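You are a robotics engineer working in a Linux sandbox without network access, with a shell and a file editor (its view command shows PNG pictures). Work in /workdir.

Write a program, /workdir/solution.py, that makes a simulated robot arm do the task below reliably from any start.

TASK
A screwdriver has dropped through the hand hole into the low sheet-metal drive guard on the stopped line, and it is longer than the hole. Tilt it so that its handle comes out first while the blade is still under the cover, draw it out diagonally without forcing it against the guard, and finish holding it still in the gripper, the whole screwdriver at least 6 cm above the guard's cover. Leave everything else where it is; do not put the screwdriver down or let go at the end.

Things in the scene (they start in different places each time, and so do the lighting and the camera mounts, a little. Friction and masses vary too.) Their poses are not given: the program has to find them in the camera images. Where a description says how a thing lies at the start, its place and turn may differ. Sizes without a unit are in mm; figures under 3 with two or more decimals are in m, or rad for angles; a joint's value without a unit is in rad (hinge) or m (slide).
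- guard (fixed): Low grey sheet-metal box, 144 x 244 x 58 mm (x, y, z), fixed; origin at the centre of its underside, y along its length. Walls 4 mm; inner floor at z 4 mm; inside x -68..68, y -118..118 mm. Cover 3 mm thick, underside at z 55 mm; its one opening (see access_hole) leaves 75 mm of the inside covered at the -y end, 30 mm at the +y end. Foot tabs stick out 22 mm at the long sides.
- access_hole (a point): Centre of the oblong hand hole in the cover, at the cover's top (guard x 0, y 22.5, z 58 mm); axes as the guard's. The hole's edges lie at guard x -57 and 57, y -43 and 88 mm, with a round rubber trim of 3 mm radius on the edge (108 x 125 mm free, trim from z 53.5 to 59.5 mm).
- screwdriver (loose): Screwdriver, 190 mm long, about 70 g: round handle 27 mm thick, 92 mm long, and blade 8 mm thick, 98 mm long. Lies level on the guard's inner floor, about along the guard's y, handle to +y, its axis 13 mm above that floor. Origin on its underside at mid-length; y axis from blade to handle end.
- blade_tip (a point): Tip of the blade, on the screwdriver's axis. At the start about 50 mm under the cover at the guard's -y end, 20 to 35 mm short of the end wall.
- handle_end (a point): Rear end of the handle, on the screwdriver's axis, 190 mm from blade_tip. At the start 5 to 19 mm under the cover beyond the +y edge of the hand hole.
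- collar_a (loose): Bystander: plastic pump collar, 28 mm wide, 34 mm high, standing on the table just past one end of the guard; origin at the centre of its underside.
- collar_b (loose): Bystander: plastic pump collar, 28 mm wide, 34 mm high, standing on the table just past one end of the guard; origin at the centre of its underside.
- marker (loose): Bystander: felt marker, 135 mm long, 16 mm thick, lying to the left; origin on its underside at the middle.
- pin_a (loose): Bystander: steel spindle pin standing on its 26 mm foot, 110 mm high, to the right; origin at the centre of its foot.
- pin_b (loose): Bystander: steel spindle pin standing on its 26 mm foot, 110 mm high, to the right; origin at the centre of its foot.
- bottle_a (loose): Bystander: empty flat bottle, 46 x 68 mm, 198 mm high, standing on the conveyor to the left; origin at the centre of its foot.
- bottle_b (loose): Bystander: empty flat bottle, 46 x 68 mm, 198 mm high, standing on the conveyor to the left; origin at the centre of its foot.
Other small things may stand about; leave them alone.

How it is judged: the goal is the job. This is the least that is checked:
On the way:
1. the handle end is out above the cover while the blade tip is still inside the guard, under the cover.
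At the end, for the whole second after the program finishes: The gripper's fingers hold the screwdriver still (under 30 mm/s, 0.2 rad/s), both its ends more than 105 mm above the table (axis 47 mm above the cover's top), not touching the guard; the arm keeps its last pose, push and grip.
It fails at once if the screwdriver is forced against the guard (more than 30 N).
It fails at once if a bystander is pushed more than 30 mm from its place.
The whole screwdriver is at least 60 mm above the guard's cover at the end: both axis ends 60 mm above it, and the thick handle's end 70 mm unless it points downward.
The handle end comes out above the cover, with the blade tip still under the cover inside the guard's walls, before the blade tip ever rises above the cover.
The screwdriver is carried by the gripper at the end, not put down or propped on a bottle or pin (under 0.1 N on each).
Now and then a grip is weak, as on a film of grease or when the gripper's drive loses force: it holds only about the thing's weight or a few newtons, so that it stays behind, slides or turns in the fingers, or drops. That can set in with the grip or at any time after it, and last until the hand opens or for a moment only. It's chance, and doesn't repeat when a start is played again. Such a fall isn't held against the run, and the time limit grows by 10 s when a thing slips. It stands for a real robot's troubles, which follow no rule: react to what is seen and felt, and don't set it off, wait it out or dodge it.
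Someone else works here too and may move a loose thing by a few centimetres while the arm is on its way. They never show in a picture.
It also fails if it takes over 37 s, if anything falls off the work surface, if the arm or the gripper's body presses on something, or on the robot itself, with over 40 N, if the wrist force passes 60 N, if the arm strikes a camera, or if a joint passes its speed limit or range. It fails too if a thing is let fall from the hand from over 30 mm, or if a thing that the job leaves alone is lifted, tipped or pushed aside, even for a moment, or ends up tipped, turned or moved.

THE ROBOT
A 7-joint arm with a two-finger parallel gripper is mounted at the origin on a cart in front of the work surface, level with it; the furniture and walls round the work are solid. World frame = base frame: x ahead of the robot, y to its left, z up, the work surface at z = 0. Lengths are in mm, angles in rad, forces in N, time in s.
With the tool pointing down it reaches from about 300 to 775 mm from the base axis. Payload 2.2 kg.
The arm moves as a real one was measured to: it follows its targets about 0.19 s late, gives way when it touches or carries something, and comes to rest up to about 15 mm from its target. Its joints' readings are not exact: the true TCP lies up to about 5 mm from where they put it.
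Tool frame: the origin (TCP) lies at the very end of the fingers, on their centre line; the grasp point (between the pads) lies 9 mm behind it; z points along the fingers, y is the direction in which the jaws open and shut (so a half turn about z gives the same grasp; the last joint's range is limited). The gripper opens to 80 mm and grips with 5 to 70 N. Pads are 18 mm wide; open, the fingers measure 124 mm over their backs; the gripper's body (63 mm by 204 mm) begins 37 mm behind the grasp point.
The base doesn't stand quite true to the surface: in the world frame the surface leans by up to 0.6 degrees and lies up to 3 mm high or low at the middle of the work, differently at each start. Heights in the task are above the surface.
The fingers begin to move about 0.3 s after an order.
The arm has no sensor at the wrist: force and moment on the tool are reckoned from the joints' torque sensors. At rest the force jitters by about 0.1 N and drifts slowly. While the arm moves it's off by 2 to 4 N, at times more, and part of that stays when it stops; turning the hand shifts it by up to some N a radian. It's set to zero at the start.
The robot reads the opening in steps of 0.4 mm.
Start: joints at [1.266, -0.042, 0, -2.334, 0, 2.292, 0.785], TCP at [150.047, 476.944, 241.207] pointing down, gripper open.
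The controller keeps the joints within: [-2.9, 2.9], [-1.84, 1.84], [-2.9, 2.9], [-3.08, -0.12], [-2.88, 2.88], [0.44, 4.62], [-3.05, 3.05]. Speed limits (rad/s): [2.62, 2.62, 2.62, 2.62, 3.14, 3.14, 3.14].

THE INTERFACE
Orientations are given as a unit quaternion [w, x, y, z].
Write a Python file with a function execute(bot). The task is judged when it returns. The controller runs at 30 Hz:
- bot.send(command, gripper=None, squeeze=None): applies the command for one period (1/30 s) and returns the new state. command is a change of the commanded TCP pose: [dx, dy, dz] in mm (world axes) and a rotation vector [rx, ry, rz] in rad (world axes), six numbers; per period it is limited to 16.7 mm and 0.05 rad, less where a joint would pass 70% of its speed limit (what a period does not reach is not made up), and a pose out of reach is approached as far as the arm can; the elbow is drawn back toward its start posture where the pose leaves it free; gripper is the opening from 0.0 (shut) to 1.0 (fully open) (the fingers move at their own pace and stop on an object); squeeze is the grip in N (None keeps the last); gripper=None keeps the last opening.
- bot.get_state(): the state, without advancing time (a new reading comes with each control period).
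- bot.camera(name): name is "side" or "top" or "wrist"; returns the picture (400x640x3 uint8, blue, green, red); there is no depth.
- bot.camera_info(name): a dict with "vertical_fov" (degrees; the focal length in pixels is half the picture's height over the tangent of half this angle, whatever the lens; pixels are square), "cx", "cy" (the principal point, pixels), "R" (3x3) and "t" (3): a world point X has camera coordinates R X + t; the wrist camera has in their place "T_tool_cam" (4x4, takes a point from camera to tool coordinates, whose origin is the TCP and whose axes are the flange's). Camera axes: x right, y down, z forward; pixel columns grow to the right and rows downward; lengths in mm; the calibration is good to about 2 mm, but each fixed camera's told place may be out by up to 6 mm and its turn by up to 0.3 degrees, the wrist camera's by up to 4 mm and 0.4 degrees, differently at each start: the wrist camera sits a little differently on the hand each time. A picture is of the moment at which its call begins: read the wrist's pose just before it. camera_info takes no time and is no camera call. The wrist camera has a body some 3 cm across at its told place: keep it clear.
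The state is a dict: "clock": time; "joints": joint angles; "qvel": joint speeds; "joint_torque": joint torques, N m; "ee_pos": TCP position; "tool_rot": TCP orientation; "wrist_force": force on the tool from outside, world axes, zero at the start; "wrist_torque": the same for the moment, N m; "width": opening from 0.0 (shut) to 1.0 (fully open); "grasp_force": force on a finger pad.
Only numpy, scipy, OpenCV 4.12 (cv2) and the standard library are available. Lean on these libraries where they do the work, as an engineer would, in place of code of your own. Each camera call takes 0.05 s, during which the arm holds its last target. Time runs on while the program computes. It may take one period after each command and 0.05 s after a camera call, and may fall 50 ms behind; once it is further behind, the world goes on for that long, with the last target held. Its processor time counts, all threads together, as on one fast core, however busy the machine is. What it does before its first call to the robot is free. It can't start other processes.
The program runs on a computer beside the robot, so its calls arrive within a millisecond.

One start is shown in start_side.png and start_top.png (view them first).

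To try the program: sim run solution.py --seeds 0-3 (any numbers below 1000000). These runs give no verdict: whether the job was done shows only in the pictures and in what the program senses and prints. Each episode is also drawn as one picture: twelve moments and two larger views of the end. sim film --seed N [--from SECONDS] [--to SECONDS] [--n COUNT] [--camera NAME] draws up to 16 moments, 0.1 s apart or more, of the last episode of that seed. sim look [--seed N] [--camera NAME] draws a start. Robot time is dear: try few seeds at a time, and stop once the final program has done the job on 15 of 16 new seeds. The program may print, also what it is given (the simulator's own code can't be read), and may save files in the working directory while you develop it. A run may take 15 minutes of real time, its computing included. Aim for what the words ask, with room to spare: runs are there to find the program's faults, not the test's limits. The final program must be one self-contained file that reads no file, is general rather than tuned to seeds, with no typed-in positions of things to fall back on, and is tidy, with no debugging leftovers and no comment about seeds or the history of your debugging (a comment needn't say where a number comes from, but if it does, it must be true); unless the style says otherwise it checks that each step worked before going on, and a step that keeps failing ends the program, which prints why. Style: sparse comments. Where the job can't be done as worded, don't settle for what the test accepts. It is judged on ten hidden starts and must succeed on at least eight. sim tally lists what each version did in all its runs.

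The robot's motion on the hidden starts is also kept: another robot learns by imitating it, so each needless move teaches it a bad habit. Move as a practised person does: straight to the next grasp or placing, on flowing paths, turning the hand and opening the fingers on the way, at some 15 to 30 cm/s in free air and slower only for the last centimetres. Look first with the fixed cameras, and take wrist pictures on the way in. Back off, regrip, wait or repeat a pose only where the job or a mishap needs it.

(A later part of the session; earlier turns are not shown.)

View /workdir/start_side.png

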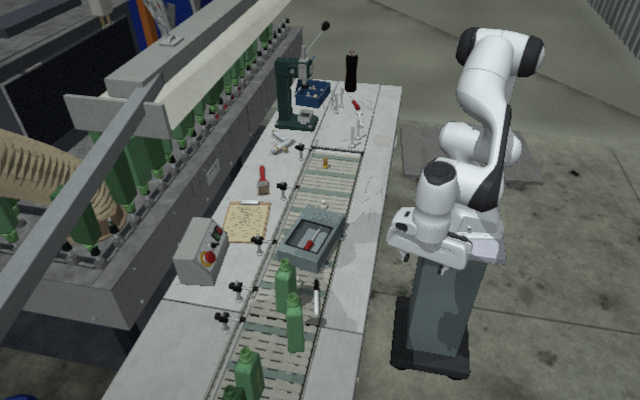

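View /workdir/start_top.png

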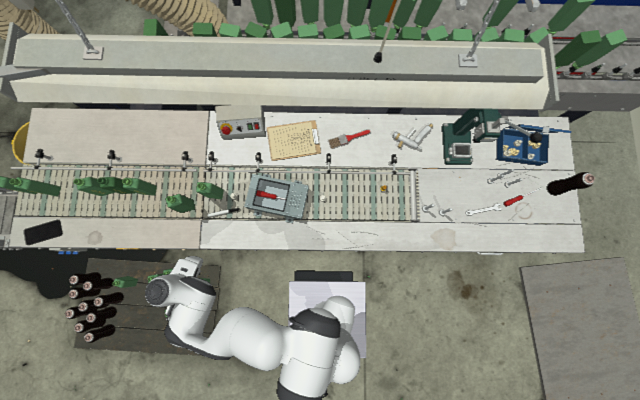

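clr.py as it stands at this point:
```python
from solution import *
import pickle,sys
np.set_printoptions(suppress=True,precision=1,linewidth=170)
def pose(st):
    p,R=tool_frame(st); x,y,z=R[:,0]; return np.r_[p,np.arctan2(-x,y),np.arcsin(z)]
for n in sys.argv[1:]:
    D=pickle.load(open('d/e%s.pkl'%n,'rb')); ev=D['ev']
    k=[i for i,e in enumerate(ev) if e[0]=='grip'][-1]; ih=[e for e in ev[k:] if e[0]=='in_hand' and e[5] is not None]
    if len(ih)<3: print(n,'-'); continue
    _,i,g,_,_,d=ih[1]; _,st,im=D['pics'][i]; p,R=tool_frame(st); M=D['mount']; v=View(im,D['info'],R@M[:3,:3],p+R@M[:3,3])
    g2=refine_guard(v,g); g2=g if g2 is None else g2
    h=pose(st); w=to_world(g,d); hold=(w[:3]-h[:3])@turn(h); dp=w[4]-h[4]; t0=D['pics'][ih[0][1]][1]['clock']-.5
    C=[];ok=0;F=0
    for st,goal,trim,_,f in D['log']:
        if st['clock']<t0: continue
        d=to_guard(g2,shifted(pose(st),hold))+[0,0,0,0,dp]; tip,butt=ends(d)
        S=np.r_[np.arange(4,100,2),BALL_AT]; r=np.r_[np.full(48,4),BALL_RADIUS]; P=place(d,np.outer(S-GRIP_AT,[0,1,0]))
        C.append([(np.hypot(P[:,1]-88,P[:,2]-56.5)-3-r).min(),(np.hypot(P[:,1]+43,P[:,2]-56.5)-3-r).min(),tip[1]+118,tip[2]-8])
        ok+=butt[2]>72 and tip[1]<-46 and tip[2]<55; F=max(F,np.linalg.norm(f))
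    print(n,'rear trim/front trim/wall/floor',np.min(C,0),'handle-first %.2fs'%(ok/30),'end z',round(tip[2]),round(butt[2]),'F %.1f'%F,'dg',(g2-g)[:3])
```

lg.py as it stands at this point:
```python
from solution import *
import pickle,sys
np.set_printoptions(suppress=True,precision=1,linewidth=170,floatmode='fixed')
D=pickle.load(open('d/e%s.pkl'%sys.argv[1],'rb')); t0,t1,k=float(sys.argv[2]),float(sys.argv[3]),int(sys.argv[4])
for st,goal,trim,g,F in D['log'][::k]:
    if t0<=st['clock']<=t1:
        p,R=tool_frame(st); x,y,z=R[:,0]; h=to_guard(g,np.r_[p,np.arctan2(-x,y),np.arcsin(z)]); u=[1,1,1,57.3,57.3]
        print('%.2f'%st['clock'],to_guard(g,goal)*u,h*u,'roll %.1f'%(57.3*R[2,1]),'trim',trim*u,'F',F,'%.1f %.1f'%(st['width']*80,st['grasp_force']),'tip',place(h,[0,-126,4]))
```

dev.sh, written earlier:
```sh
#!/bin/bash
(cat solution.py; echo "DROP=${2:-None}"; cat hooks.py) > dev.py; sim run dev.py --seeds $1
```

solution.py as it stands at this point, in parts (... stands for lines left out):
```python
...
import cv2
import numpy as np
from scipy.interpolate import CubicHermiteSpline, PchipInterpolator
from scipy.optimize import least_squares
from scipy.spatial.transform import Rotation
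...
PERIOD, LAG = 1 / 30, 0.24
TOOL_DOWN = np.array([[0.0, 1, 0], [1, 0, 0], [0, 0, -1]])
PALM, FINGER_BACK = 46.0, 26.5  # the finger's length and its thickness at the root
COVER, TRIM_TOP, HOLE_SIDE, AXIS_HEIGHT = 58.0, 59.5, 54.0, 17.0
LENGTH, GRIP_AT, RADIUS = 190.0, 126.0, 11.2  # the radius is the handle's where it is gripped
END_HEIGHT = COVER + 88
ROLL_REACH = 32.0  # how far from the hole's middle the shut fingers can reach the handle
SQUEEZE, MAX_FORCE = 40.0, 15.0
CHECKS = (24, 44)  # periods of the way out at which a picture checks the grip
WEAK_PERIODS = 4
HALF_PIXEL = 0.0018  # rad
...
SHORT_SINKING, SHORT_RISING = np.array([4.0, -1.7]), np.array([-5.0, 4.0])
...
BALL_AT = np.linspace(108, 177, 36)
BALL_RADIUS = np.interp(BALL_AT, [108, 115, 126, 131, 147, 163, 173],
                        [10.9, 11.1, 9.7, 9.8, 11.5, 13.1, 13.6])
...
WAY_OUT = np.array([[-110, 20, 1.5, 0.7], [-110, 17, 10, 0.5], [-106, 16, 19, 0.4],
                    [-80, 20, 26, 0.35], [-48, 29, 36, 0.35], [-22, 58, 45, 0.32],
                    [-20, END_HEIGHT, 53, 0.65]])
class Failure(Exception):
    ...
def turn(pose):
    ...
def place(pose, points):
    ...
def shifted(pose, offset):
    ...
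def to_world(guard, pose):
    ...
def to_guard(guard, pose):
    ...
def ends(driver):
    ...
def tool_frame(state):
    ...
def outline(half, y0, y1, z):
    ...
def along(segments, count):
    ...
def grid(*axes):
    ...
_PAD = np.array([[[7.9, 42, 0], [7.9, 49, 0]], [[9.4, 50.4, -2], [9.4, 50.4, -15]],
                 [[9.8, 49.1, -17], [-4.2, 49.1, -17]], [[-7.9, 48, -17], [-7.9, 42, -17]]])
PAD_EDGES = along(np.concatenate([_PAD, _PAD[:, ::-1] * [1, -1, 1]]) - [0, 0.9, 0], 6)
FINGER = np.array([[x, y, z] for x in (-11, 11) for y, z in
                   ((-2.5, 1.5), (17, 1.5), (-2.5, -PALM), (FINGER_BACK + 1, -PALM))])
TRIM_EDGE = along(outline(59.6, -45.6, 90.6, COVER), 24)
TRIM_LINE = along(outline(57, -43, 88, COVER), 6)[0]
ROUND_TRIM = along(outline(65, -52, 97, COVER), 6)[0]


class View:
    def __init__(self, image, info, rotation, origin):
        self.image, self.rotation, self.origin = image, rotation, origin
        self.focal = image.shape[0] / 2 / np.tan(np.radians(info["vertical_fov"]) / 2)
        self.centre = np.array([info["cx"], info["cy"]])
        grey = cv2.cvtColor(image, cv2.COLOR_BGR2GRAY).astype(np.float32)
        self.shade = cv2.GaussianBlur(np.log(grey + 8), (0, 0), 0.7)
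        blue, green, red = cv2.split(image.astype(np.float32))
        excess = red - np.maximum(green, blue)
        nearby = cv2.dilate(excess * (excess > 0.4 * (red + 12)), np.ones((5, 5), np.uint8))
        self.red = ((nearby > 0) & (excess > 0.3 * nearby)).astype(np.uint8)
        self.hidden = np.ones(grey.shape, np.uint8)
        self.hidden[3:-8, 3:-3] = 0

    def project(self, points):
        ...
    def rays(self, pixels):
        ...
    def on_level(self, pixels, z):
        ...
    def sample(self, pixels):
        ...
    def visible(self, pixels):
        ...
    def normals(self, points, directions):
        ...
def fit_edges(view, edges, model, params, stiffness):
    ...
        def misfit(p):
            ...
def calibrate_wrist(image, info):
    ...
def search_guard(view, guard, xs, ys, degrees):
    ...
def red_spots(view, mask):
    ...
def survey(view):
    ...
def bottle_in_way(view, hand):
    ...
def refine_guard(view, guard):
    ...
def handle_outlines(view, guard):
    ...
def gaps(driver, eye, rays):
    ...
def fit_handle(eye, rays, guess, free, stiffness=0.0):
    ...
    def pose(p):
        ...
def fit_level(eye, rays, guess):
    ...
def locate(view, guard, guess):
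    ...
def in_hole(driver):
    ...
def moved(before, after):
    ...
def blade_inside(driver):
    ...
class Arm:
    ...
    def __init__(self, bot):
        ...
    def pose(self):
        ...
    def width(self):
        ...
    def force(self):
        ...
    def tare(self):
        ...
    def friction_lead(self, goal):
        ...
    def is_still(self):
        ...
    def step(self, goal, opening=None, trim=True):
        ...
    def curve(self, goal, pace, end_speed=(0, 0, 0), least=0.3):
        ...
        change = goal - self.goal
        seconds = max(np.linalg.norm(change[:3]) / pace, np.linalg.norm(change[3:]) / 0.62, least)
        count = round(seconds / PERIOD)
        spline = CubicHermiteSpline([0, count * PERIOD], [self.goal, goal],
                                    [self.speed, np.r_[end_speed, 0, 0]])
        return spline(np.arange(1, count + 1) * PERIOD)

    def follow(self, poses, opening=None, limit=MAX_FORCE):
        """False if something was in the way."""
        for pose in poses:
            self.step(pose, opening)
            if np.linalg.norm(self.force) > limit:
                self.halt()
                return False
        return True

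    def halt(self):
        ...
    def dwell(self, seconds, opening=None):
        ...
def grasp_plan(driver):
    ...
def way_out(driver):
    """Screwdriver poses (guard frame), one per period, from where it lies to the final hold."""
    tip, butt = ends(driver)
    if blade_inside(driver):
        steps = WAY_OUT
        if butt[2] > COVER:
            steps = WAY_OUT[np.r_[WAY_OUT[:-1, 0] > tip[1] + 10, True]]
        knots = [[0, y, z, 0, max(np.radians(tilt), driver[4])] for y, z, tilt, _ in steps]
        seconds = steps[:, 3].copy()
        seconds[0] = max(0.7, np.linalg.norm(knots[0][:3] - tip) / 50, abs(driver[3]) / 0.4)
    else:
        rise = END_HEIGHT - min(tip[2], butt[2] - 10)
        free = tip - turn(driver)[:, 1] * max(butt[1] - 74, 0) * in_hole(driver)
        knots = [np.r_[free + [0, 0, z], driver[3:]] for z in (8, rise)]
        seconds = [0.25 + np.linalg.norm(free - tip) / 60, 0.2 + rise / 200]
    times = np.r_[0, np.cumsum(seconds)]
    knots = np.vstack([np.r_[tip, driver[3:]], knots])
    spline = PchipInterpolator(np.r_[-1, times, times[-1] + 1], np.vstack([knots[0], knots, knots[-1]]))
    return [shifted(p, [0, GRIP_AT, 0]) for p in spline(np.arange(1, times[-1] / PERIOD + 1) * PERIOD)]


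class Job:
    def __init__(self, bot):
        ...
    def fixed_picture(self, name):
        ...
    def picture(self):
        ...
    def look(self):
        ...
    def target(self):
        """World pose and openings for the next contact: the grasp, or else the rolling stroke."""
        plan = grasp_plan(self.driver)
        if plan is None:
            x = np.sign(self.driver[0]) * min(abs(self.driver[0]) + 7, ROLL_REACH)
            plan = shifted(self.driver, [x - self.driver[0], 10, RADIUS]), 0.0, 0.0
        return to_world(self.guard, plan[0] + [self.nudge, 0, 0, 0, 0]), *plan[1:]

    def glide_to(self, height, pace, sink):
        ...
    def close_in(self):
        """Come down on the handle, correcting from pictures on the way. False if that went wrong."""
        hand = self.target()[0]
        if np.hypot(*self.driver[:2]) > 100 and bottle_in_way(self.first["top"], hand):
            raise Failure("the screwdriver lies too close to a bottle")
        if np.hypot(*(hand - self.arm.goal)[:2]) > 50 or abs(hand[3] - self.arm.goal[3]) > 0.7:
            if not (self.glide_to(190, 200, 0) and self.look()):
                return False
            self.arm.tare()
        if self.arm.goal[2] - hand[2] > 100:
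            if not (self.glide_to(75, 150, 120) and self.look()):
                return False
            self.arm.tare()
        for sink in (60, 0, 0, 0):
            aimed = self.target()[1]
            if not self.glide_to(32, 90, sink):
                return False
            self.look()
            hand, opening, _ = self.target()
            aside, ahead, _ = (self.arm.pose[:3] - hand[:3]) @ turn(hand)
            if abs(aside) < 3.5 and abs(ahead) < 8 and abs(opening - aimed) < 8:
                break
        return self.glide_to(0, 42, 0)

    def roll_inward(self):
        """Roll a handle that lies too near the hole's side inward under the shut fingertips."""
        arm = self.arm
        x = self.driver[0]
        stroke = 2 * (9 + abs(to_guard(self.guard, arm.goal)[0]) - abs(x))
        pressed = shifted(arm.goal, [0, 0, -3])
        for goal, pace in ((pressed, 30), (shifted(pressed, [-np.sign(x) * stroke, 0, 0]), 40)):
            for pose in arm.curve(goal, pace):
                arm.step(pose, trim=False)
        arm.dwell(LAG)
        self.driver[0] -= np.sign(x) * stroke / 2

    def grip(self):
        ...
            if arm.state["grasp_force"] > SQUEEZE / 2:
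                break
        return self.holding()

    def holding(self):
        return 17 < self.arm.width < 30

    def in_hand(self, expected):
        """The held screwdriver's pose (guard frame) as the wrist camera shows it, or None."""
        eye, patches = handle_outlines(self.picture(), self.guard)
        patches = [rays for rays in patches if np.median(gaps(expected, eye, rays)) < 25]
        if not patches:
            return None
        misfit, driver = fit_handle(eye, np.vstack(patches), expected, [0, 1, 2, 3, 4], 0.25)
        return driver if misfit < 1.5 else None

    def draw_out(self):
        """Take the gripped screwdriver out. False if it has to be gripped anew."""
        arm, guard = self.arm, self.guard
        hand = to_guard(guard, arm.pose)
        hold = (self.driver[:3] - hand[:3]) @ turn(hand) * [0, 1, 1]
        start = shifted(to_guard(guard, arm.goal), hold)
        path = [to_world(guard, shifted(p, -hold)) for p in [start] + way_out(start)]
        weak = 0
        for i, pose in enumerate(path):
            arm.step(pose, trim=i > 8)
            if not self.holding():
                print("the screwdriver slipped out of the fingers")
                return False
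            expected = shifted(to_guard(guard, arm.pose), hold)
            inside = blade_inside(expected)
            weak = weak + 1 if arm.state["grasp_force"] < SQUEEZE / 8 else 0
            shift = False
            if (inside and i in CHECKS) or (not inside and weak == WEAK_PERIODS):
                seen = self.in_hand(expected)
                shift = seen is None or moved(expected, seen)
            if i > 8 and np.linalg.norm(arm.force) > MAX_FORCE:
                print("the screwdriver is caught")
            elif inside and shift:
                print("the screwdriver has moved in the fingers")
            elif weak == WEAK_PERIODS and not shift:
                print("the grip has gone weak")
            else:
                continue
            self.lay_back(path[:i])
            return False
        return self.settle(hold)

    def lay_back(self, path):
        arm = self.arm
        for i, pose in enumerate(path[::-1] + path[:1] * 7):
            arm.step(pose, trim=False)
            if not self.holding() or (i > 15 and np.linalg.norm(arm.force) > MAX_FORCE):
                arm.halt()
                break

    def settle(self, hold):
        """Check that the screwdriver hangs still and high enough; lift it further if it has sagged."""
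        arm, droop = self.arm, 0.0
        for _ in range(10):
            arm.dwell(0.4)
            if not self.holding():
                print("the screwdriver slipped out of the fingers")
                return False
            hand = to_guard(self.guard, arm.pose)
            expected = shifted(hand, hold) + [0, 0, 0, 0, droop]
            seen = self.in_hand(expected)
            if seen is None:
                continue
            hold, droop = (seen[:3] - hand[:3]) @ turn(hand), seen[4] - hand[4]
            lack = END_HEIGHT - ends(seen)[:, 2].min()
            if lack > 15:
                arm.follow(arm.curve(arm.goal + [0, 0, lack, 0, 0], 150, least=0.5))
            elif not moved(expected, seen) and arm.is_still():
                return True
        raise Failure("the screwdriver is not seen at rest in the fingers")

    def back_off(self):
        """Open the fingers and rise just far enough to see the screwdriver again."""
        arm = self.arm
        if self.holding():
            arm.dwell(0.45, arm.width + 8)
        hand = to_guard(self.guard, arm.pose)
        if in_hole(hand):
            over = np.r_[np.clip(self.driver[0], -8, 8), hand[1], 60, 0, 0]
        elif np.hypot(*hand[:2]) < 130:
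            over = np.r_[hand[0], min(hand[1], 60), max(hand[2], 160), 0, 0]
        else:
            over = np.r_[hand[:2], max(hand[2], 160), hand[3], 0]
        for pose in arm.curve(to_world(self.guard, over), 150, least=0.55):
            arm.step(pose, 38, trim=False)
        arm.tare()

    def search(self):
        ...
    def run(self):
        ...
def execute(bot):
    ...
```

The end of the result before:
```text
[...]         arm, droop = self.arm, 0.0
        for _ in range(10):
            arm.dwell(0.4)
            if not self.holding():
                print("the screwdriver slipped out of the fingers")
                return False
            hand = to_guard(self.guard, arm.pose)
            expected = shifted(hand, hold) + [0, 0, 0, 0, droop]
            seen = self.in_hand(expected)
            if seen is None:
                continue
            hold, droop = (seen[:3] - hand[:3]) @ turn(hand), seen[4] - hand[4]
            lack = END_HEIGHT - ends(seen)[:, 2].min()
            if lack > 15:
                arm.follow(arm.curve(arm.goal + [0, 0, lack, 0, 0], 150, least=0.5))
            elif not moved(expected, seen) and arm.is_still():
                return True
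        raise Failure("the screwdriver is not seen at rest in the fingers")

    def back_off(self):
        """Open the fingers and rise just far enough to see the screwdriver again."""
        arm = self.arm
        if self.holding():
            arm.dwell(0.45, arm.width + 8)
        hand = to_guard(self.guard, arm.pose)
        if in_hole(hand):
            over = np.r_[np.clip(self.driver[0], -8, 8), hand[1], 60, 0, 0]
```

```bash
cd /workdir; python3 - <<'E'
s=open('solution.py').read()
def rep(a,b):
    global s
    assert s.count(a)==1,a
    s=s.replace(a,b)
rep("def follow(self, poses, opening=None, limit=MAX_FORCE):","def follow(self, poses):")
rep("""            self.step(pose, opening)
            if np.linalg.norm(self.force) > limit:""","""            self.step(pose)
            if np.linalg.norm(self.force) > MAX_FORCE:""")
rep("""        if plan is None:
""","""        if plan is None:
            if abs(self.driver[0]) > ROLL_REACH + 8:
                raise Failure("the handle lies too far to the side for the fingers to reach")
""")
rep("""weak + 1 if arm.state["grasp_force"] < SQUEEZE / 8 else 0""","weak + 1 if self.grip_is_weak() else 0")
rep("""    def in_hand(""","""    def grip_is_weak(self):
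        return self.arm.state["grasp_force"] < SQUEEZE / 8

    def in_hand(""")
rep("return self.settle(hold)","return self.settle(hold, path)")
rep("def settle(self, hold):","def settle(self, hold, path):")
rep("for _ in range(10):","for check in range(10):")
rep("""            hold, droop = (seen""","""            if check == 0 and self.grip_is_weak() and not moved(expected, seen):
                print("the grip has gone weak")
                self.lay_back(path)
                return False
            hold, droop = (seen""")
rep("""    spline = PchipInterpolator(np.r_[-1, times, times[-1] + 1], np.vstack([knots[0], knots, knots[-1]]))
    return [shifted(p, [0, GRIP_AT, 0]) for p in spline(np.arange(1, times[-1] / PERIOD + 1) * PERIOD)]""","""    spline = PchipInterpolator(np.r_[-1, times, times[-1] + 1], np.pad(knots, ((1, 1), (0, 0)), "edge"))
    tips = spline(np.arange(1, times[-1] / PERIOD + 1) * PERIOD)
    return [shifted(p, [0, GRIP_AT, 0]) for p in tips]""")
open('solution.py','w').write(s)
E
./dev.sh 100-107 | grep -v "look True\|close_in True\|draw_out True" | cut -c1-175; python3 clr.py 26 27 28 29 30 31 32 33
```

```text
seed 100: ran (10.02 s)
  peaks (forces smoothed over 0.04 s; joint_speed as a share of its limit): {'wrist_N': 7.84, 'joint_speed': 0.34}
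  printed:
    4.83 grip True hand [ 8.61 36.23 13.75  4.83 -0.11] w 22.2 gf 40.0 F [-5.1  -0.7   8.01]
    5.67 in_hand  hand [-0.47 13.8  15.7   0.9   0.56] diff [-0.14  0.64  0.4   0.72 -1.69] ends [4.43 1.87] cpu 0.009
    6.38 in_hand  hand [ 0.47 13.26 36.52 -0.47 11.39] diff [ 0.13  1.25  1.34  0.66 -1.59] ends [5.06 1.73] cpu 0.009
    8.67 in_hand  hand [ -0.49  57.69 245.94   1.25  52.25] diff [-0.28  0.38  1.45  0.32 -0.74] ends [2.61 1.49] cpu 0.009
    8.67 settle True hand [ -0.49  57.69 245.94   1.25  52.25] w 22.2 gf 40.0 F [ 1.67  0.69 -3.72]
    holding the screwdriver above the guard
    saved 28
seed 101: ran (23.6 s)
  peaks (forces smoothed over 0.04 s; joint_speed as a share of its limit): {'wrist_N': 5.61, 'joint_speed': 0.32}
  printed:
    5.57 roll_inward None hand [11.73 59.78 26.95 14.4   0.32] w 0.4 gf 0.0 F [-1.09 -1.48 -1.89]
    6.10 back_off None hand [ 9.54 59.73 44.35  4.89  0.77] 
    6.10 look False hand [ 9.07 59.42 44.    5.09  0.77] g [497.63  75.64   0.03   0.08   0.  ] d [ 0.59 42.65 17.   13.8   0.  ] cpu 0.011
    7.05 search None hand [  2.37  42.78 196.77   0.17   0.57] 
    10.67 roll_inward None hand [11.07 59.36 26.25 13.96  0.01] w 0.4 gf 0.0 F [-1.23  1.2  -4.62]
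    11.20 back_off None hand [ 8.97 57.81 43.64  5.48  0.32] 
    11.20 look False hand [ 8.66 57.53 43.57  5.66  0.32] g [497.64  75.37  -0.03   0.08   0.  ] d [ 0.64 42.59 17.   13.88  0.  ] cpu 0.010
    12.15 search None hand [  1.83  44.03 196.45  -1.     0.79] 
    15.77 roll_inward None hand [11.82 58.6  27.83 14.09 -0.23] w 0.4 gf 0.7 F [-1.03 -0.19  2.53]
    16.30 back_off None hand [ 8.68 57.05 43.57  5.53  0.29] 
    18.32 grip True hand [-1.78 45.92 14.04 11.28  0.02] w 22.2 gf 40.0 F [-2.21 -0.3   3.51]
    19.15 in_hand  hand [-1.67 19.66 15.07  3.37  0.49] diff [-0.23 -0.34 -0.59  0.73 -0.47] ends [1.45 1.57] cpu 0.008
    19.87 in_hand  hand [ 1.59 13.79 31.84 -0.43  8.81] diff [-0.28  0.41 -0.16  0.69 -0.79] ends [1.98 1.56] cpu 0.010
    22.25 in_hand  hand [  1.53  55.1  243.87   1.77  51.92] diff [-0.19  0.37  0.15  1.41 -1.14] ends [2.93 1.91] cpu 0.012
    22.25 settle True hand [  1.53  55.1  243.87   1.77  51.92] w 22.2 gf 40.0 F [0.46 1.7  2.11]
    holding the screwdriver above the guard
    saved 29
seed 102: ran (10.25 s)
  peaks (forces smoothed over 0.04 s; joint_speed as a share of its limit): {'wrist_N': 2.83, 'joint_speed': 0.27}
  printed:
    5.07 grip True hand [-3.2  33.78 13.42 -7.73  0.47] w 22.6 gf 40.0 F [-0.05  2.44  1.24]
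    5.90 in_hand  hand [-1.61 17.38 16.38 -1.68  1.12] diff [-0.56 -0.64 -1.85  0.57 -1.64] ends [2.02 3.93] cpu 0.008
    6.62 in_hand  hand [ 0.96 12.48 35.47 -0.07 10.77] diff [-0.29  0.69 -0.94  0.78 -2.15] ends [3.97 3.67] cpu 0.009
    8.90 in_hand  hand [  2.03  56.19 244.68   1.72  51.9 ] diff [-0.26  0.99  0.17  0.57 -0.49] ends [1.01 1.57] cpu 0.008
    8.90 settle True hand [  2.03  56.19 244.68   1.72  51.9 ] w 22.2 gf 40.0 F [-1.67  2.87 -1.27]
    holding the screwdriver above the guard
    saved 26
seed 103: ran (10.85 s)
  peaks (forces smoothed over 0.04 s; joint_speed as a share of its limit): {'wrist_N': 3.79, 'joint_speed': 0.34}
  printed:
    5.33 grip True hand [  9.87  38.46  13.32 -22.91   0.37] w 22.6 gf 40.0 F [ 1.72 -0.6   0.69]
    6.17 in_hand  hand [ 2.29 27.39 13.56 -9.65  0.53] diff [-0.21  0.15 -0.76  0.42 -1.23] ends [2.07 2.26] cpu 0.007
    6.88 in_hand  hand [-3.38 19.03 22.54  0.27  3.86] diff [-0.21 -0.08 -0.91  0.71 -1.63] ends [3.01 2.91] cpu 0.008
    9.50 in_hand  hand [  0.77  57.4  242.15   1.43  51.64] diff [-0.08  0.86 -0.23  1.43 -1.84] ends [3.79 3.08] cpu 0.009
    9.50 settle True hand [  0.77  57.4  242.15   1.43  51.64] w 22.2 gf 40.0 F [ 0.25  1.78 -3.91]
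    holding the screwdriver above the guard
    saved 27
seed 104: ran (10.02 s)
  peaks (forces smoothed over 0.04 s; joint_speed as a share of its limit): {'wrist_N': 1.86, 'joint_speed': 0.28}
  printed:
    4.83 grip True hand [-0.99 40.36 13.45 -0.92  0.31] w 22.6 gf 40.0 F [ 1.59 -0.57  0.45]
    5.67 in_hand  hand [-2.81 17.81 15.85 -0.48  0.94] diff [-0.18 -0.64 -1.31  0.75 -1.04] ends [1.88 2.75] cpu 0.010
    6.38 in_hand  hand [ 1.2  14.27 36.52 -0.06 11.32] diff [ 0.11  0.49 -0.3   1.02 -1.84] ends [4.36 2.67] cpu 0.011
    8.67 in_hand  hand [  0.69  57.6  245.1    1.56  51.87] diff [-0.17  0.71  0.11  0.89 -1.22] ends [2.5  2.07] cpu 0.008
    8.67 settle True hand [  0.69  57.6  245.1    1.56  51.87] w 22.6 gf 40.0 F [ 4.36  0.38 -3.67]
    holding the screwdriver above the guard
    saved 30
seed 105: ran (9.48 s)
  peaks (forces smoothed over 0.04 s; joint_speed as a share of its limit): {'wrist_N': 1.3, 'joint_speed': 0.3}
  printed:
    4.30 grip True hand [-2.39 34.57 13.87  0.32  0.49] w 22.6 gf 40.0 F [ 0.86 -3.11 -2.65]
    5.13 in_hand  hand [-1.56 18.65 16.91 -0.32  1.03] diff [-0.54 -0.57 -0.9   0.85 -2.3 ] ends [4.4  3.82] cpu 0.009
    5.85 in_hand  hand [ 0.42 15.17 36.66  0.   11.21] diff [-0.36  0.71 -0.14  0.88 -2.31] ends [5.09 3.2 ] cpu 0.011
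    8.13 in_hand  hand [  1.43  56.6  243.99   1.9   51.98] diff [-0.48  0.78  0.37  1.09 -1.97] ends [4.16 2.97] cpu 0.009
    8.13 settle True hand [  1.43  56.6  243.99   1.9   51.98] w 22.6 gf 40.0 F [ 1.34 -6.69 -2.62]
    holding the screwdriver above the guard
    saved 31
seed 106: ran (17.07 s)
  peaks (forces smoothed over 0.04 s; joint_speed as a share of its limit): {'wrist_N': 1.87, 'joint_speed': 0.29}
  printed:
    3.77 look False hand [  6.37  31.2  116.56  -2.44  -0.33] g [ 454.91 -175.28    0.37   -0.03    0.  ] d [13.06 31.98 17.   -3.79  0.  ] cpu 0.039
    3.77 close_in False hand [  6.37  31.2  116.56  -2.44  -0.33] w 64.2 gf 0.0 F [ 0.78 -2.53  2.59]
    4.35 back_off None hand [ 10.37  31.14 122.31  -0.06  -1.29] 
    4.35 look False hand [ 10.56  31.7  122.24  -0.03  -1.29] g [ 454.69 -175.82    0.44   -0.03    0.  ] d [13.06 31.98 17.   -3.79  0.  ] cpu 0.038
    5.10 search None hand [  2.95  35.01 199.8    0.72   0.09] 
    6.05 look False hand [  6.61  30.76 120.79  -3.5   -0.52] g [ 454.94 -175.91    0.6    -0.03    0.  ] d [13.06 31.78 17.   -3.48  0.  ] cpu 0.037
    6.05 close_in False hand [  6.61  30.76 120.79  -3.5   -0.52] w 37.0 gf 0.0 F [ 1.23 -0.48  1.71]
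    6.63 back_off None hand [  8.18  31.42 122.22  -1.91  -0.4 ] 
    6.63 look False hand [  8.27  31.54 122.19  -1.83  -0.4 ] g [ 454.81 -176.02    0.63   -0.03    0.  ] d [13.06 31.78 17.   -3.48  0.  ] cpu 0.032
    7.38 search None hand [  2.63  33.77 200.17   0.17   0.24] 
    8.33 look False hand [  6.09  28.51 119.75  -2.02  -0.55] g [ 454.84 -176.1     0.64   -0.03    0.  ] d [13.17 31.59 17.   -3.59  0.  ] cpu 0.031
    8.33 close_in False hand [  6.09  28.51 119.75  -2.02  -0.55] w 37.0 gf 0.0 F [-2.24 -0.7   2.93]
    8.92 back_off None hand [  7.78  29.89 122.08  -1.97  -0.14] 
    8.92 look False hand [  7.82  29.91 122.03  -2.07  -0.14] g [ 454.84 -176.14    0.69   -0.03    0.  ] d [13.17 31.59 17.   -3.59  0.  ] cpu 0.035
    9.67 search None hand [  2.38  32.94 199.95   0.06   0.26] 
    10.62 look False hand [  6.13  27.99 119.48  -2.    -0.6 ] g [ 454.84 -176.23    0.69   -0.03    0.  ] d [13.14 31.79 17.   -3.54  0.  ] cpu 0.035
    10.62 close_in False hand [  6.13  27.99 119.48  -2.    -0.6 ] w 37.0 gf 0.0 F [1.   1.4  1.48]
    11.20 back_off None hand [  7.49  28.43 122.06  -1.64  -0.41] 
    11.20 look False hand [  7.59  28.48 122.05  -1.68  -0.41] g [ 454.75 -176.29    0.69   -0.03    0.  ] d [13.14 31.79 17.   -3.54  0.  ] cpu 0.037
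    11.95 search None hand [  2.29  32.   199.54  -0.01   0.16] 
    12.90 look False hand [  6.31  28.58 119.61  -2.13  -0.2 ] g [ 454.83 -176.25    0.7    -0.03    0.  ] d [13.11 31.71 17.   -3.57  0.  ] cpu 0.037
    12.90 close_in False hand [  6.31  28.58 119.61  -2.13  -0.2 ] w 37.0 gf 0.0 F [-1.19  1.41  5.12]
    13.48 back_off None hand [  7.79  29.43 122.12  -1.59  -0.16] 
    13.48 look False hand [  7.86  29.47 122.1   -1.64  -0.16] g [ 454.78 -176.3     0.72   -0.03    0.  ] d [13.11 31.71 17.   -3.57  0.  ] cpu 0.034
    14.23 search None hand [  2.29  32.05 199.75   0.01   0.12] 
    15.18 look False hand [  6.32  28.2  119.36  -2.14  -0.05] g [ 454.83 -176.22    0.7    -0.03    0.  ] d [13.1  31.59 17.   -3.48  0.  ] cpu 0.039
    15.18 close_in False hand [  6.32  28.2  119.36  -2.14  -0.05] w 37.0 gf 0.0 F [-0.11  0.68  1.26]
    15.77 back_off None hand [  7.95  29.45 122.02  -1.56  -0.04] 
    gave up: the screwdriver could not be gripped and drawn out in six tries
    saved 33
seed 107: ran (10.35 s)
  peaks (forces smoothed over 0.04 s; joint_speed as a share of its limit): {'wrist_N': 1.99, 'joint_speed': 0.32}
  printed:
    5.17 grip True hand [-1.86 32.31 13.3   5.49  0.39] w 22.6 gf 40.0 F [-0.72  0.57  0.77]
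    6.00 in_hand  hand [-3.06 16.79 16.49  1.13  0.6 ] diff [-0.58 -1.45 -2.    0.85 -1.93] ends [2.92 4.68] cpu 0.011
    6.72 in_hand  hand [-1.75 11.91 36.76 -0.31 10.5 ] diff [-0.38 -0.6  -1.72  1.16 -2.24] ends [4.05 4.51] cpu 0.011
    9.00 in_hand  hand [  1.18  57.14 242.04   1.44  51.71] diff [-0.1   0.28 -0.82  1.18 -0.99] ends [2.15 2.11] cpu 0.011
    9.00 settle True hand [  1.18  57.14 242.04   1.44  51.71] w 22.6 gf 40.0 F [-0.94 -0.66 -4.75]
    holding the screwdriver above the guard
    saved 32
seed 100 drawn, picture: /workdir/pics/film_39_100.png
seed 101 drawn, picture: /workdir/pics/film_39_101.png
seed 102 drawn, picture: /workdir/pics/film_39_102.png
seed 103 drawn, picture: /workdir/pics/film_39_103.png
seed 104 drawn, picture: /workdir/pics/film_39_104.png
seed 105 drawn, picture: /workdir/pics/film_39_105.png
seed 106 drawn, picture: /workdir/pics/film_39_106.png
seed 107 drawn, picture: /workdir/pics/film_39_107.png
8 run
26 rear trim/front trim/wall/floor [10.2  7.4  5.1 10.4] handle-first 0.77s end z 149 294 F 6.1 dg [0.1 0.3 0.7]
27 rear trim/front trim/wall/floor [ 6.6  8.   5.  11. ] handle-first 0.77s end z 147 293 F 5.5 dg [-0.3 -0.3 -0.2]
28 rear trim/front trim/wall/floor [9.  7.6 6.6 9.6] handle-first 0.77s end z 151 297 F 7.7 dg [1.  0.4 2.1]
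29 rear trim/front trim/wall/floor [9.6 9.4 3.9 8. ] handle-first 0.77s end z 147 295 F 5.2 dg [0.4 0.4 0.6]
30 rear trim/front trim/wall/floor [ 9.9  7.9  5.7 10. ] handle-first 0.77s end z 149 295 F 6.6 dg [0.5 0.5 0.8]
31 rear trim/front trim/wall/floor [ 8.4  5.6  6.8 10.6] handle-first 0.80s end z 148 293 F 9.8 dg [-0.2  0.7  1.2]
32 rear trim/front trim/wall/floor [ 9.6  8.3  5.  10.1] handle-first 0.73s end z 146 291 F 6.8 dg [ 0.3 -0.5  1.2]
Traceback (most recent call last):
  File "/workdir/clr.py", line 8, in <module>
    k=[i for i,e in enumerate(ev) if e[0]=='grip'][-1]; ih=[e for e in ev[k:] if e[0]=='in_hand' and e[5] is not None]
      ~~~~~~~~~~~~~~~~~~~~~~~~~~~~~~~~~~~~~~~~~~~~^^^^
IndexError: list index out of range
```

```bash
cd /workdir; cat > t4.py <<'E'
from solution import *
import pickle
np.set_printoptions(suppress=True,precision=2,linewidth=170)
L=[]
for n,idx in ((33,[0,1,2]),(29,[2,3,7])):
  D=pickle.load(open('d/e%d.pkl'%n,'rb')); E=[e for e in D['ev'] if e[0]=='look']
  print([(e[3]*[1,1,1,57,57]).round(1).tolist() for e in E[:12]])
  for name,i,g,d,a,r in [E[k] for k in idx]:
    _,st,im=D['pics'][i]; p,R=tool_frame(st); M=D['mount']; v=View(im,D['info'],R@M[:3,:3],p+R@M[:3,3])
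    o=im.copy(); cv2.drawContours(o,cv2.findContours(v.red,0,1)[0],-1,(0,255,0),1); L.append(cv2.resize(np.hstack([im[40:400,130:430],o[40:400,130:430]]),None,fx=1.05,fy=1.05))
cv2.imwrite('v.png',np.vstack([np.hstack(L[:3]),np.hstack(L[3:])]))
E
python3 t4.py; python3 lg.py 29 3.9 6.3 3 | cut -c1-150
```

View /workdir/v.png

```text
[[13.1, 32.0, 17.0, -3.8, 0.0], [13.1, 32.0, 17.0, -3.8, 0.0], [13.1, 32.0, 17.0, -3.8, 0.0], [13.1, 31.8, 17.0, -3.5, 0.0], [13.1, 31.8, 17.0, -3.5, 0.0], [13.1, 31.8, 17.0, -3.5, 0.0], [13.2, 31.6, 17.0, -3.6, 0.0], [13.2, 31.6, 17.0, -3.6, 0.0], [13.2, 31.6, 17.0, -3.6, 0.0], [13.1, 31.8, 17.0, -3.5, 0.0], [13.1, 31.8, 17.0, -3.5, 0.0], [13.1, 31.8, 17.0, -3.5, 0.0]]
[[-17.5, 41.9, 17.0, 13.8, 0.0], [-17.4, 42.2, 17.0, 13.7, 0.0], [-17.6, 42.6, 17.0, 13.7, 0.0], [0.6, 42.6, 17.0, 13.7, 0.0], [-17.1, 41.9, 17.0, 13.6, 0.0], [-17.4, 42.0, 17.0, 13.5, 0.0], [-17.6, 42.6, 17.0, 13.8, 0.0], [0.6, 42.6, 17.0, 13.8, 0.0], [-17.1, 42.0, 17.0, 13.5, 0.0], [-17.4, 42.0, 17.0, 13.5, 0.0], [-17.7, 42.8, 17.0, 13.8, 0.0], [-1.9, 46.2, 17.0, 11.3, 0.0]]
3.93 [-26.8  50.4  31.2  13.8  -0.0] [-26.9  49.7  42.0  13.8  -0.1] roll -0.6 trim [0.2 0.8 0.4 0.2 0.5] F [-1.6  0.3  0.2] 0.4 0.0 tip [  3.2 -72.6 
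4.03 [-26.8  50.6  29.0  13.8  -0.0] [-26.9  50.0  37.4  13.8  -0.1] roll -0.6 trim [0.2 0.7 0.2 0.2 0.5] F [-0.9  0.3  0.8] 0.4 0.0 tip [  3.2 -72.4 
4.13 [-26.8  50.7  28.2  13.8   0.0] [-26.7  50.3  33.6  13.8  -0.0] roll -0.6 trim [0.2 0.7 0.0 0.2 0.5] F [-0.8 -0.8  0.8] 0.4 0.0 tip [  3.4 -72.1 
4.23 [-26.8  50.7  27.3  13.8   0.0] [-26.5  50.6  31.0  13.8   0.1] roll -0.6 trim [ 0.2  0.7 -0.1  0.2  0.5] F [-0.4 -1.6  0.9] 0.4 0.0 tip [  3.6 -
4.33 [-26.8  50.7  25.9  13.8   0.0] [-26.2  50.8  29.4  13.8   0.1] roll -0.6 trim [ 0.2  0.7 -0.1  0.2  0.5] F [-0.8  0.0  1.8] 0.4 0.0 tip [  3.8 -
4.43 [-26.8  50.7  25.2  13.8   0.0] [-25.9  51.1  28.6  13.7   0.2] roll -0.6 trim [ 0.2  0.7 -0.1  0.2  0.5] F [-1.6  0.1  2.1] 0.4 0.0 tip [  4.0 -
4.53 [-25.6  51.0  25.0  13.8  -0.0] [-25.8  51.3  27.9  13.7   0.3] roll -0.6 trim [ 0.2  0.7 -0.1  0.2  0.5] F [-1.4 -0.5  0.1] 0.4 0.0 tip [  4.0 -
4.63 [-22.3  51.8  24.9  13.8  -0.0] [-25.6  51.4  27.4  13.6   0.4] roll -0.6 trim [ 0.2  0.7 -0.1  0.2  0.5] F [-0.2 -0.8  0.2] 0.4 0.5 tip [  4.2 -
4.73 [-17.6  52.9  24.8  13.8  -0.0] [-23.8  51.9  27.7  13.6   0.5] roll -0.4 trim [ 0.2  0.7 -0.1  0.2  0.5] F [-1.4 -0.0  1.3] 0.4 0.0 tip [  5.8 -
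4.83 [-12.0  54.3  24.9  13.8  -0.0] [-20.5  52.8  28.0  13.7   0.6] roll -0.2 trim [ 0.2  0.7 -0.1  0.2  0.5] F [-1.7  0.2 -0.6] 0.4 0.0 tip [  9.2 -
4.93 [-6.2 55.7 24.9 13.8 -0.0] [-15.6  53.9  28.2  13.8   0.5] roll 0.1 trim [ 0.2  0.7 -0.1  0.2  0.5] F [-0.4 -0.6 -0.7] 0.4 0.0 tip [ 14.5 -68.5  
5.03 [-0.6 57.1 25.0 13.8 -0.0] [-9.7 55.1 28.4 14.1  0.5] roll 0.5 trim [ 0.2  0.7 -0.1  0.2  0.5] F [-2.5  0.5 -0.6] 0.4 0.0 tip [ 20.9 -67.1  31.4]
5.13 [ 4.1 58.3 25.1 13.8 -0.0] [-3.4 56.4 28.4 14.3  0.4] roll 0.9 trim [ 0.2  0.7 -0.1  0.2  0.5] F [-3.3 -2.0  0.8] 0.4 0.0 tip [ 27.6 -65.8  31.5]
5.23 [ 7.3 59.1 25.2 13.8 -0.0] [ 2.2 57.6 28.1 14.3  0.3] roll 1.2 trim [ 0.2  0.7 -0.1  0.2  0.5] F [-1.7 -2.2 -0.4] 0.4 0.0 tip [ 33.4 -64.5  31.4]
5.33 [ 8.5 59.4 25.2 13.8  0.0] [ 6.7 58.7 27.8 14.4  0.3] roll 1.2 trim [ 0.2  0.7 -0.1  0.2  0.5] F [-2.0 -1.9  0.7] 0.4 0.0 tip [ 38.0 -63.4  31.1]
5.43 [ 8.5 59.4 25.2 13.8  0.0] [ 9.9 59.4 27.5 14.4  0.3] roll 1.2 trim [ 0.2  0.7 -0.1  0.2  0.5] F [-0.8 -1.7  0.3] 0.4 0.0 tip [ 41.2 -62.6  30.8]
5.53 [ 8.5 59.4 25.2 13.8  0.0] [11.5 59.8 27.1 14.4  0.3] roll 1.3 trim [ 0.2  0.7 -0.1  0.2  0.5] F [-2.4 -0.6 -1.8] 0.4 0.0 tip [ 42.8 -62.3  30.4]
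5.63 [ 8.2 59.4 26.7 13.2  0.0] [11.9 59.8 26.7 14.4  0.3] roll 1.2 trim [ 0.2  0.7 -0.1  0.2  0.5] F [-1.0 -2.3 -2.2] 0.4 0.0 tip [ 43.2 -62.3  30.0]
5.73 [ 6.7 59.5 33.3 10.6  0.0] [11.9 59.6 26.5 14.2  0.3] roll 1.2 trim [ 0.2  0.7 -0.1  0.2  0.5] F [-1.9 -1.1 -0.8] 0.4 0.0 tip [ 42.7 -62.6  29.8]
5.83 [ 4.6 59.6 42.6  6.9  0.0] [11.5 59.6 27.1 12.8  0.4] roll 1.1 trim [ 0.2  0.7 -0.1  0.2  0.5] F [-1.3 -0.9 -0.0] 0.4 0.0 tip [ 39.4 -63.3  30.3]
5.93 [ 2.4 59.7 51.9  3.2  0.0] [10.8 59.9 30.7 10.2  0.5] roll 1.0 trim [ 0.2  0.7 -0.1  0.2  0.5] F [-0.6 -0.4 -0.7] 3.9 0.0 tip [ 33.2 -64.1  33.6]
6.03 [ 0.9 59.8 58.5  0.6  0.0] [10.1 59.8 38.1  7.0  0.7] roll 0.9 trim [ 0.2  0.7 -0.1  0.2  0.5] F [-0.9  0.7 -2.9] 12.7 0.0 tip [ 25.4 -65.3  40.6
6.28 [ 0.0 59.3 60.8  0.1  0.0] [ 6.8 60.4 57.9  1.7  1.0] roll 1.1 trim [ 0.2  0.7 -0.1  0.2  0.5] F [0.0 0.0 0.0] 36.0 0.0 tip [ 10.6 -65.6  59.6]
```

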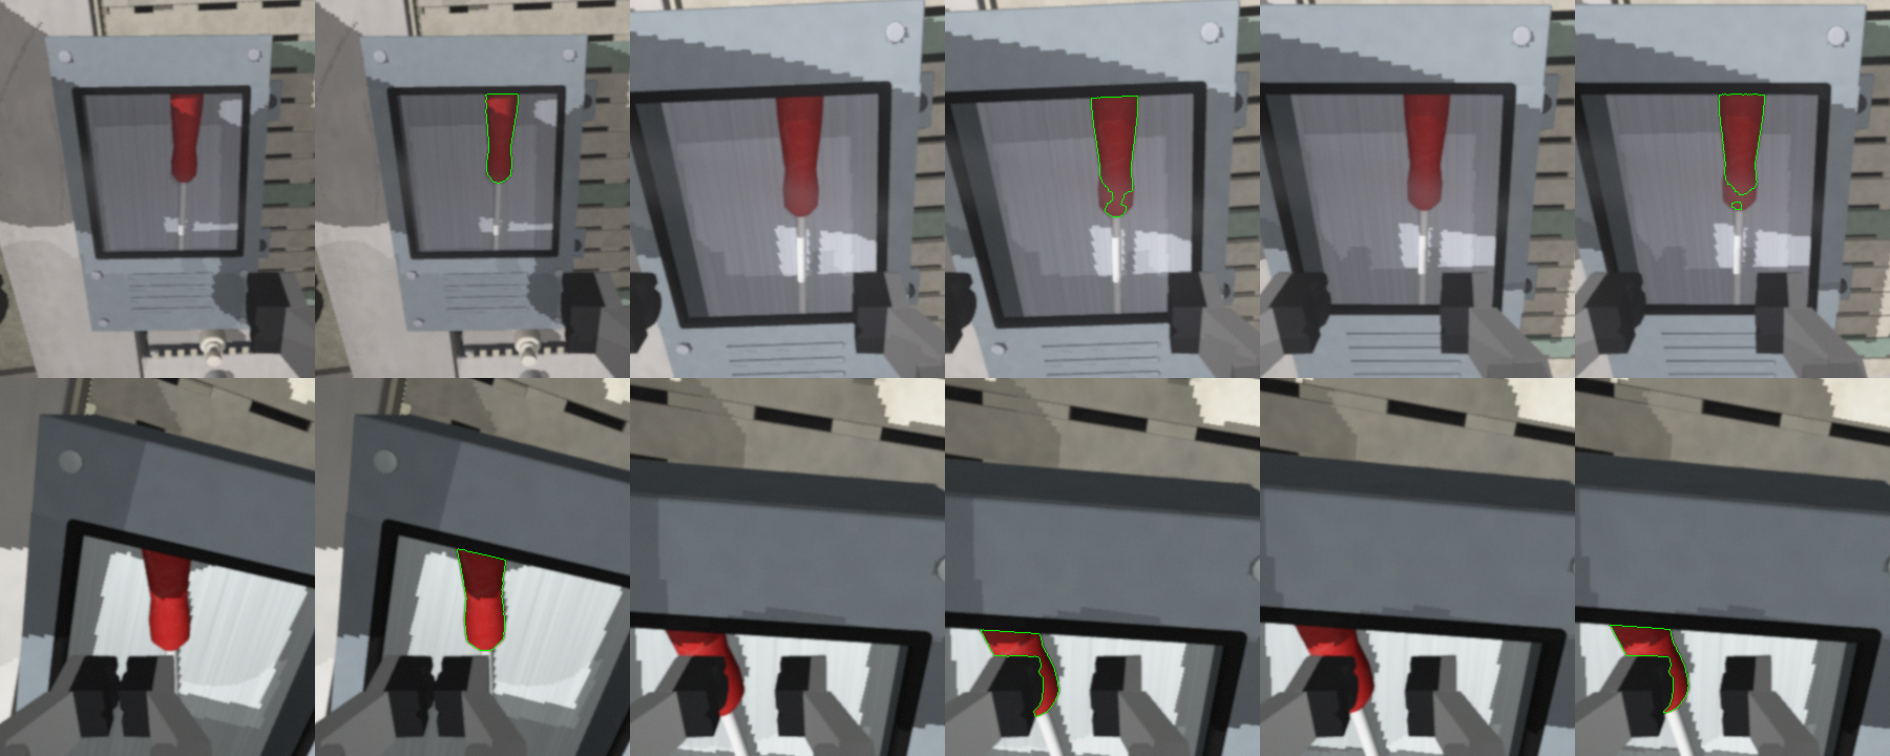

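```bash
cd /workdir; python3 - <<'E'
s=open('solution.py').read()
def rep(a,b):
    global s
    assert s.count(a)==1,a
    s=s.replace(a,b)
def cut(a,b,new=''):
    global s
    i=s.index(a); j=s.index(b,i); s=s[:i]+new+s[j:]
cut("        blue, green, red = cv2.split","        self.hidden = np.ones","        self.red = red_mask(image)\n")
rep("class View:",'''def red_mask(image):
    """Clearly red patches, followed out through shade and glare to where their colour fades."""
    blue, green, red = cv2.split(image.astype(np.float32))
    excess = red - np.maximum(green, blue)
    nearby = cv2.dilate(excess * (excess > 0.13 * red + 5), np.ones((5, 5), np.uint8))
    count, labels = cv2.connectedComponents(((nearby > 0) & (excess > 0.3 * nearby)).astype(np.uint8))
    keep = np.bincount(labels[excess > 0.3 * red + 5], minlength=count) > 5
    keep[0] = False
    return keep[labels].astype(np.uint8)


class View:''')
rep("""            if not (self.glide_to(75, 150, 120) and self.look()):
                return False
""","""            if not self.glide_to(75, 150, 120):
                return False
            self.look()
""")
cut("        pressed = shifted","        arm.dwell(LAG)\n        self.driver","""        for _ in range(12):
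            arm.step(arm.goal - [0, 0, 0.6, 0, 0], trim=False)
            if arm.state["grasp_force"] > 1:
                break
        for pose in arm.curve(shifted(arm.goal, [-np.sign(x) * stroke, 0, 0]), 40):
            arm.step(pose, trim=False)
""")
rep("""np.clip(self.driver[0], -8, 8), hand[1], 60, 0, 0]""","""np.clip(self.driver[0], -8, 8), self.driver[1] - 5, 65, self.driver[3], 0]""")
rep("""            arm.step(pose, 38, trim=False)
""","""            arm.step(pose, 38, trim=False)
        arm.dwell(LAG / 2)
""")
open('solution.py','w').write(s)
E
cat > t5.py <<'E'
from solution import *
import pickle,glob,time
bad=0;N=0
for n in range(14,34):
  D=pickle.load(open('d/e%d.pkl'%n,'rb')); out=[]
  for name,i,g,d,a,r in D['ev']:
    if name not in('look','in_hand'): continue
    _,st,im=D['pics'][i]; p,R=tool_frame(st); M=D['mount']; v=View(im,D['info'],R@M[:3,:3],p+R@M[:3,3])
    for side in (-1,1):
        c=(FINGER+[0,st['width']*40,0])*[1,side,1]; cv2.fillConvexPoly(v.hidden,cv2.convexHull(v.project(p+c@R.T).astype(np.int32)),1)
    if name=='look':
        x=locate(v,g,d); out.append(('T' if r else 'F')+('-' if x is None else '%.1f'%np.linalg.norm(x[:3]-d[:3])))
    else:
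        eye,P=handle_outlines(v,g); P=[q for q in P if np.median(gaps(a[0],eye,q))<25]
        m,x=fit_handle(eye,np.vstack(P),a[0],[0,1,2,3,4],.25); out.append('[%.1f %.1f %.1f]'%(m,np.linalg.norm(x[:3]-a[0][:3]),57*(x[4]-a[0][4])))
  print(n,*out[:14])
D=pickle.load(open('d/p0.pkl','rb'))['top'][1]; R=D['R'].T
print([None if (f:=survey(View(cv2.imread(p),D,R,-R@D['t']))) is None else f[1][:2].round().astype(int).tolist() for p in sorted(glob.glob('tp/*'))])
E
python3 t5.py;  ./dev.sh 101-101 | cut -c1-175; ./dev.sh 106-106 | cut -c1-175
```

```text
14 T0.2 T0.1 T0.0 [0.2 1.7 -1.1] T0.2 T0.1 T0.1 T0.1 [0.2 2.5 -1.5] [0.4 1.0 -2.6] [0.6 0.6 -0.7]
15 T0.0 T0.0 T0.0 [0.2 1.1 -2.1] [0.4 0.7 -1.9] T3.8 T3.3 [0.4 3.1 -0.6] [0.5 2.4 -0.7]
16 T0.1 T0.0 T0.0 [0.2 0.6 -2.2] [0.5 1.5 -2.1] F- F- F- T- T- T- T- T- F-
17 T0.0 T0.0 T0.0 T0.2 T0.0 T0.0 T0.0 [0.2 1.3 -1.8] [0.4 0.6 -1.9] [0.5 0.7 -0.5]
18 T0.0 T0.1 T0.0 [0.2 1.4 -2.1] [0.5 0.9 -2.5] T4.0 T3.4 T2.2 [0.5 1.4 -0.5] [0.5 1.0 -1.1]
19 T0.1 T0.0 T0.0 [0.2 1.9 -1.3] [0.5 0.8 -1.6] T0.0 T0.0 T0.1 [0.2 1.5 0.1] [0.5 0.8 -0.3] [0.4 0.7 0.0]
20 T0.0 T0.0 T0.0 [0.2 0.5 -1.7] [0.4 1.4 -2.0] F- T4.0 T2.8 F6.1 F2.4 T5.0 T1.2 F3.3 F2.7
21 T0.1 T0.0 T0.0 [0.1 1.0 -2.0] [0.4 0.5 -2.1] F- T7.6 T0.5 F9.4 T6.3 F3.2 F5.8 T10.7 T1.0
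22 T0.0 T0.1 T0.0 [0.2 1.5 -1.6] [0.4 1.0 -2.4] F- T2.3 T2.1 F2.1 T2.2 T1.4 T0.7 T2.2 T1.7
23 T0.0 T0.0 T0.0 [0.2 1.1 -0.9] [0.5 0.6 -1.1] T0.3 T0.3 T0.0 [0.6 1.2 1.2] [0.5 1.6 0.8]
24 T0.0 T0.0 T0.0 [0.1 1.0 -1.9] [0.4 0.5 -2.2] T0.0 T0.1 T0.1 [0.5 1.3 0.1] [0.5 0.4 -0.7]
25 T0.0 T0.0 T0.0 [0.1 1.7 -1.2] [0.4 0.9 -2.7] T2.4 T0.0 T0.0 [0.4 1.3 -0.4] [0.5 1.8 0.3]
26 T0.0 T0.0 T0.0 [0.2 2.0 -1.6] [0.5 1.2 -2.1] [0.5 0.9 -0.5]
27 T0.0 T0.0 T0.0 [0.1 0.8 -1.2] [0.2 0.9 -1.6] [0.5 0.9 -1.7]
28 T5.0 T0.0 T0.0 [0.1 0.5 -1.7] [0.5 1.7 -1.3] [0.5 2.4 0.7]
29 T0.0 T0.0 T0.0 F- T0.0 T0.0 T0.0 F- T0.0 T0.0 T0.0 T0.0 T0.0 T0.0
30 T0.0 T0.0 T0.0 [0.1 1.5 -1.0] [0.4 0.6 -1.8] [0.5 0.6 -1.2]
31 T0.0 T0.0 T0.0 [0.2 1.2 -2.3] [0.5 0.8 -2.3] [0.5 0.9 -1.8]
32 T0.0 T0.0 T0.0 [0.2 2.5 -1.9] [0.4 1.9 -2.2] [0.5 0.8 -1.1]
33 T0.0 F0.3 F0.5 T0.0 F0.6 F0.6 T0.0 F0.7 F0.7 T0.0 F0.6 F0.4 T0.0 F0.6
[[-5, 40], [-1, 34], [-10, 35], [-1, 34], [-6, 32], [9, 37], [-5, 37], [-6, 32], [-8, 40], [-10, 30], [5, 38], [-11, 28], [-14, 30], [9, 33], [14, 36], [-16, 40], [-7, 33], [10, 38], [8, 31], [-24, 31], [3, 36], [-1, 37], [-13, 31], [-13, 26], [0, 36], [11, 32], [4, 38], [6, 38], [8, 36], [-12, 35], [5, 30], [-5, 35], [21, 33], [6, 32], [9, 36], [6, 36], [-2, 34], [-6, 38], [4, 35], [5, 39], [-25, 31], [-6, 32], [12, 35], [3, 34], [-6, 35], [12, 36], [-12, 35], [6, 31]]
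seed 101: ran (13.5 s)
  peaks (forces smoothed over 0.04 s; joint_speed as a share of its limit): {'wrist_N': 3.76, 'joint_speed': 0.32}
  printed:
    2.25 look True hand [-40.7   59.68 210.78  -0.22  -0.19] g [498.11  70.76  -0.49   0.07   0.  ] d [-17.54  41.92  17.    13.83   0.  ] cpu 0.031
    2.80 look True hand [-26.84  49.99 133.78   9.05  -0.35] g [497.43  73.66  -0.41   0.08   0.  ] d [-17.44  42.2   17.    13.81   0.  ] cpu 0.016
    3.32 look True hand [-27.66  47.9   78.33  13.97  -0.17] g [497.41  75.27  -0.32   0.08   0.  ] d [-17.59  42.65  17.    13.8    0.  ] cpu 0.014
    4.13 close_in True hand [-26.72  50.26  33.61  13.82  -0.01] w 0.4 gf 0.0 F [-1.18  0.36  1.77]
    5.63 roll_inward None hand [ 8.3  58.34 28.31 14.38  0.3 ] w 0.4 gf 0.8 F [-1.29 -1.9  -0.63]
    6.30 back_off None hand [ 8.31 40.66 59.21 13.8   0.43] 
    6.30 look True hand [ 8.5  40.88 59.09 13.97  0.43] g [497.12  75.05  -0.21   0.08   0.  ] d [-3.82 45.27 17.   11.85  0.  ] cpu 0.014
    6.65 look True hand [ 2.73 40.09 61.52 13.4   0.5 ] g [497.29  75.05  -0.19   0.08   0.  ] d [-7.06 44.71 17.   12.12  0.  ] cpu 0.017
    7.00 look True hand [-5.37 43.11 42.79 12.28  0.32] g [497.58  75.56   0.01   0.08   0.  ] d [-6.91 45.27 17.   11.82  0.  ] cpu 0.014
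    7.82 close_in True hand [-9.15 45.53 21.39 12.08 -0.14] w 34.6 gf 0.0 F [-0.89  0.92  2.42]
    8.28 grip True hand [-6.59 45.83 14.1  11.98 -0.14] w 22.6 gf 35.5 F [-2.77 -0.51  2.02]
    9.12 in_hand  hand [-1.48 17.66 16.02  2.57  0.31] diff [-0.19 -0.52 -1.24  1.05 -2.31] ends [4.38 4.1 ] cpu 0.011
    9.83 in_hand  hand [ 0.98 13.09 33.88 -0.49  9.65] diff [-0.13 -0.08 -0.88  1.24 -2.96] ends [6.19 4.43] cpu 0.010
    12.15 in_hand  hand [  1.41  55.34 244.57   1.81  51.89] diff [-0.02  0.55 -0.64  1.84 -2.66] ends [5.65 4.02] cpu 0.009
    12.15 settle True hand [  1.41  55.34 244.57   1.81  51.89] w 22.2 gf 40.0 F [-2.46  1.58  0.93]
    12.15 draw_out True hand [  1.41  55.34 244.57   1.81  51.89] 
    holding the screwdriver above the guard
    saved 34
seed 101 drawn, picture: /workdir/pics/film_40_101.png
1 run
seed 106: ran (10.72 s)
  peaks (forces smoothed over 0.04 s; joint_speed as a share of its limit): {'wrist_N': 4.38, 'joint_speed': 0.29}
  printed:
    3.22 look True hand [ -0.9   42.46 196.44  -0.63   0.15] g [ 453.18 -177.81   -0.05   -0.03    0.  ] d [13.06 31.98 17.   -3.79  0.  ] cpu 0.026
    3.77 look True hand [  6.37  31.2  116.56  -2.44  -0.33] g [ 454.91 -175.28    0.37   -0.03    0.  ] d [13.15 32.31 17.   -3.47  0.  ] cpu 0.013
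    4.28 look True hand [ 7.33 30.79 61.56 -3.61 -0.26] g [ 456.12 -174.37    0.84   -0.03    0.  ] d [13.4  33.41 17.   -3.19  0.  ] cpu 0.013
    5.10 close_in True hand [ 9.8  33.16 17.77 -3.42  0.11] w 29.3 gf 0.3 F [-1.17  2.04 -0.  ]
    5.53 grip True hand [11.44 33.19 13.68 -3.1   0.45] w 21.9 gf 39.8 F [-3.67  2.21  3.42]
    6.37 in_hand  hand [-1.19 17.18 16.25 -1.13  0.97] diff [-0.64 -1.   -1.61 -0.91  0.57] ends [4.01 1.47] cpu 0.011
    7.08 in_hand  hand [-4.4  12.28 37.31 -0.04 10.36] diff [-0.33  0.47 -0.59 -0.7  -0.07] ends [1.95 0.93] cpu 0.008
    9.37 in_hand  hand [  1.05  57.25 242.44   1.53  51.71] diff [ 0.17  0.07  1.04 -1.48  1.26] ends [2.97 2.47] cpu 0.009
    9.37 settle True hand [  1.05  57.25 242.44   1.53  51.71] w 21.9 gf 39.8 F [-1.51  0.59 -0.63]
    9.37 draw_out True hand [  1.05  57.25 242.44   1.53  51.71] 
    holding the screwdriver above the guard
    saved 35
seed 106 drawn, picture: /workdir/pics/film_41_106.png
1 run
```

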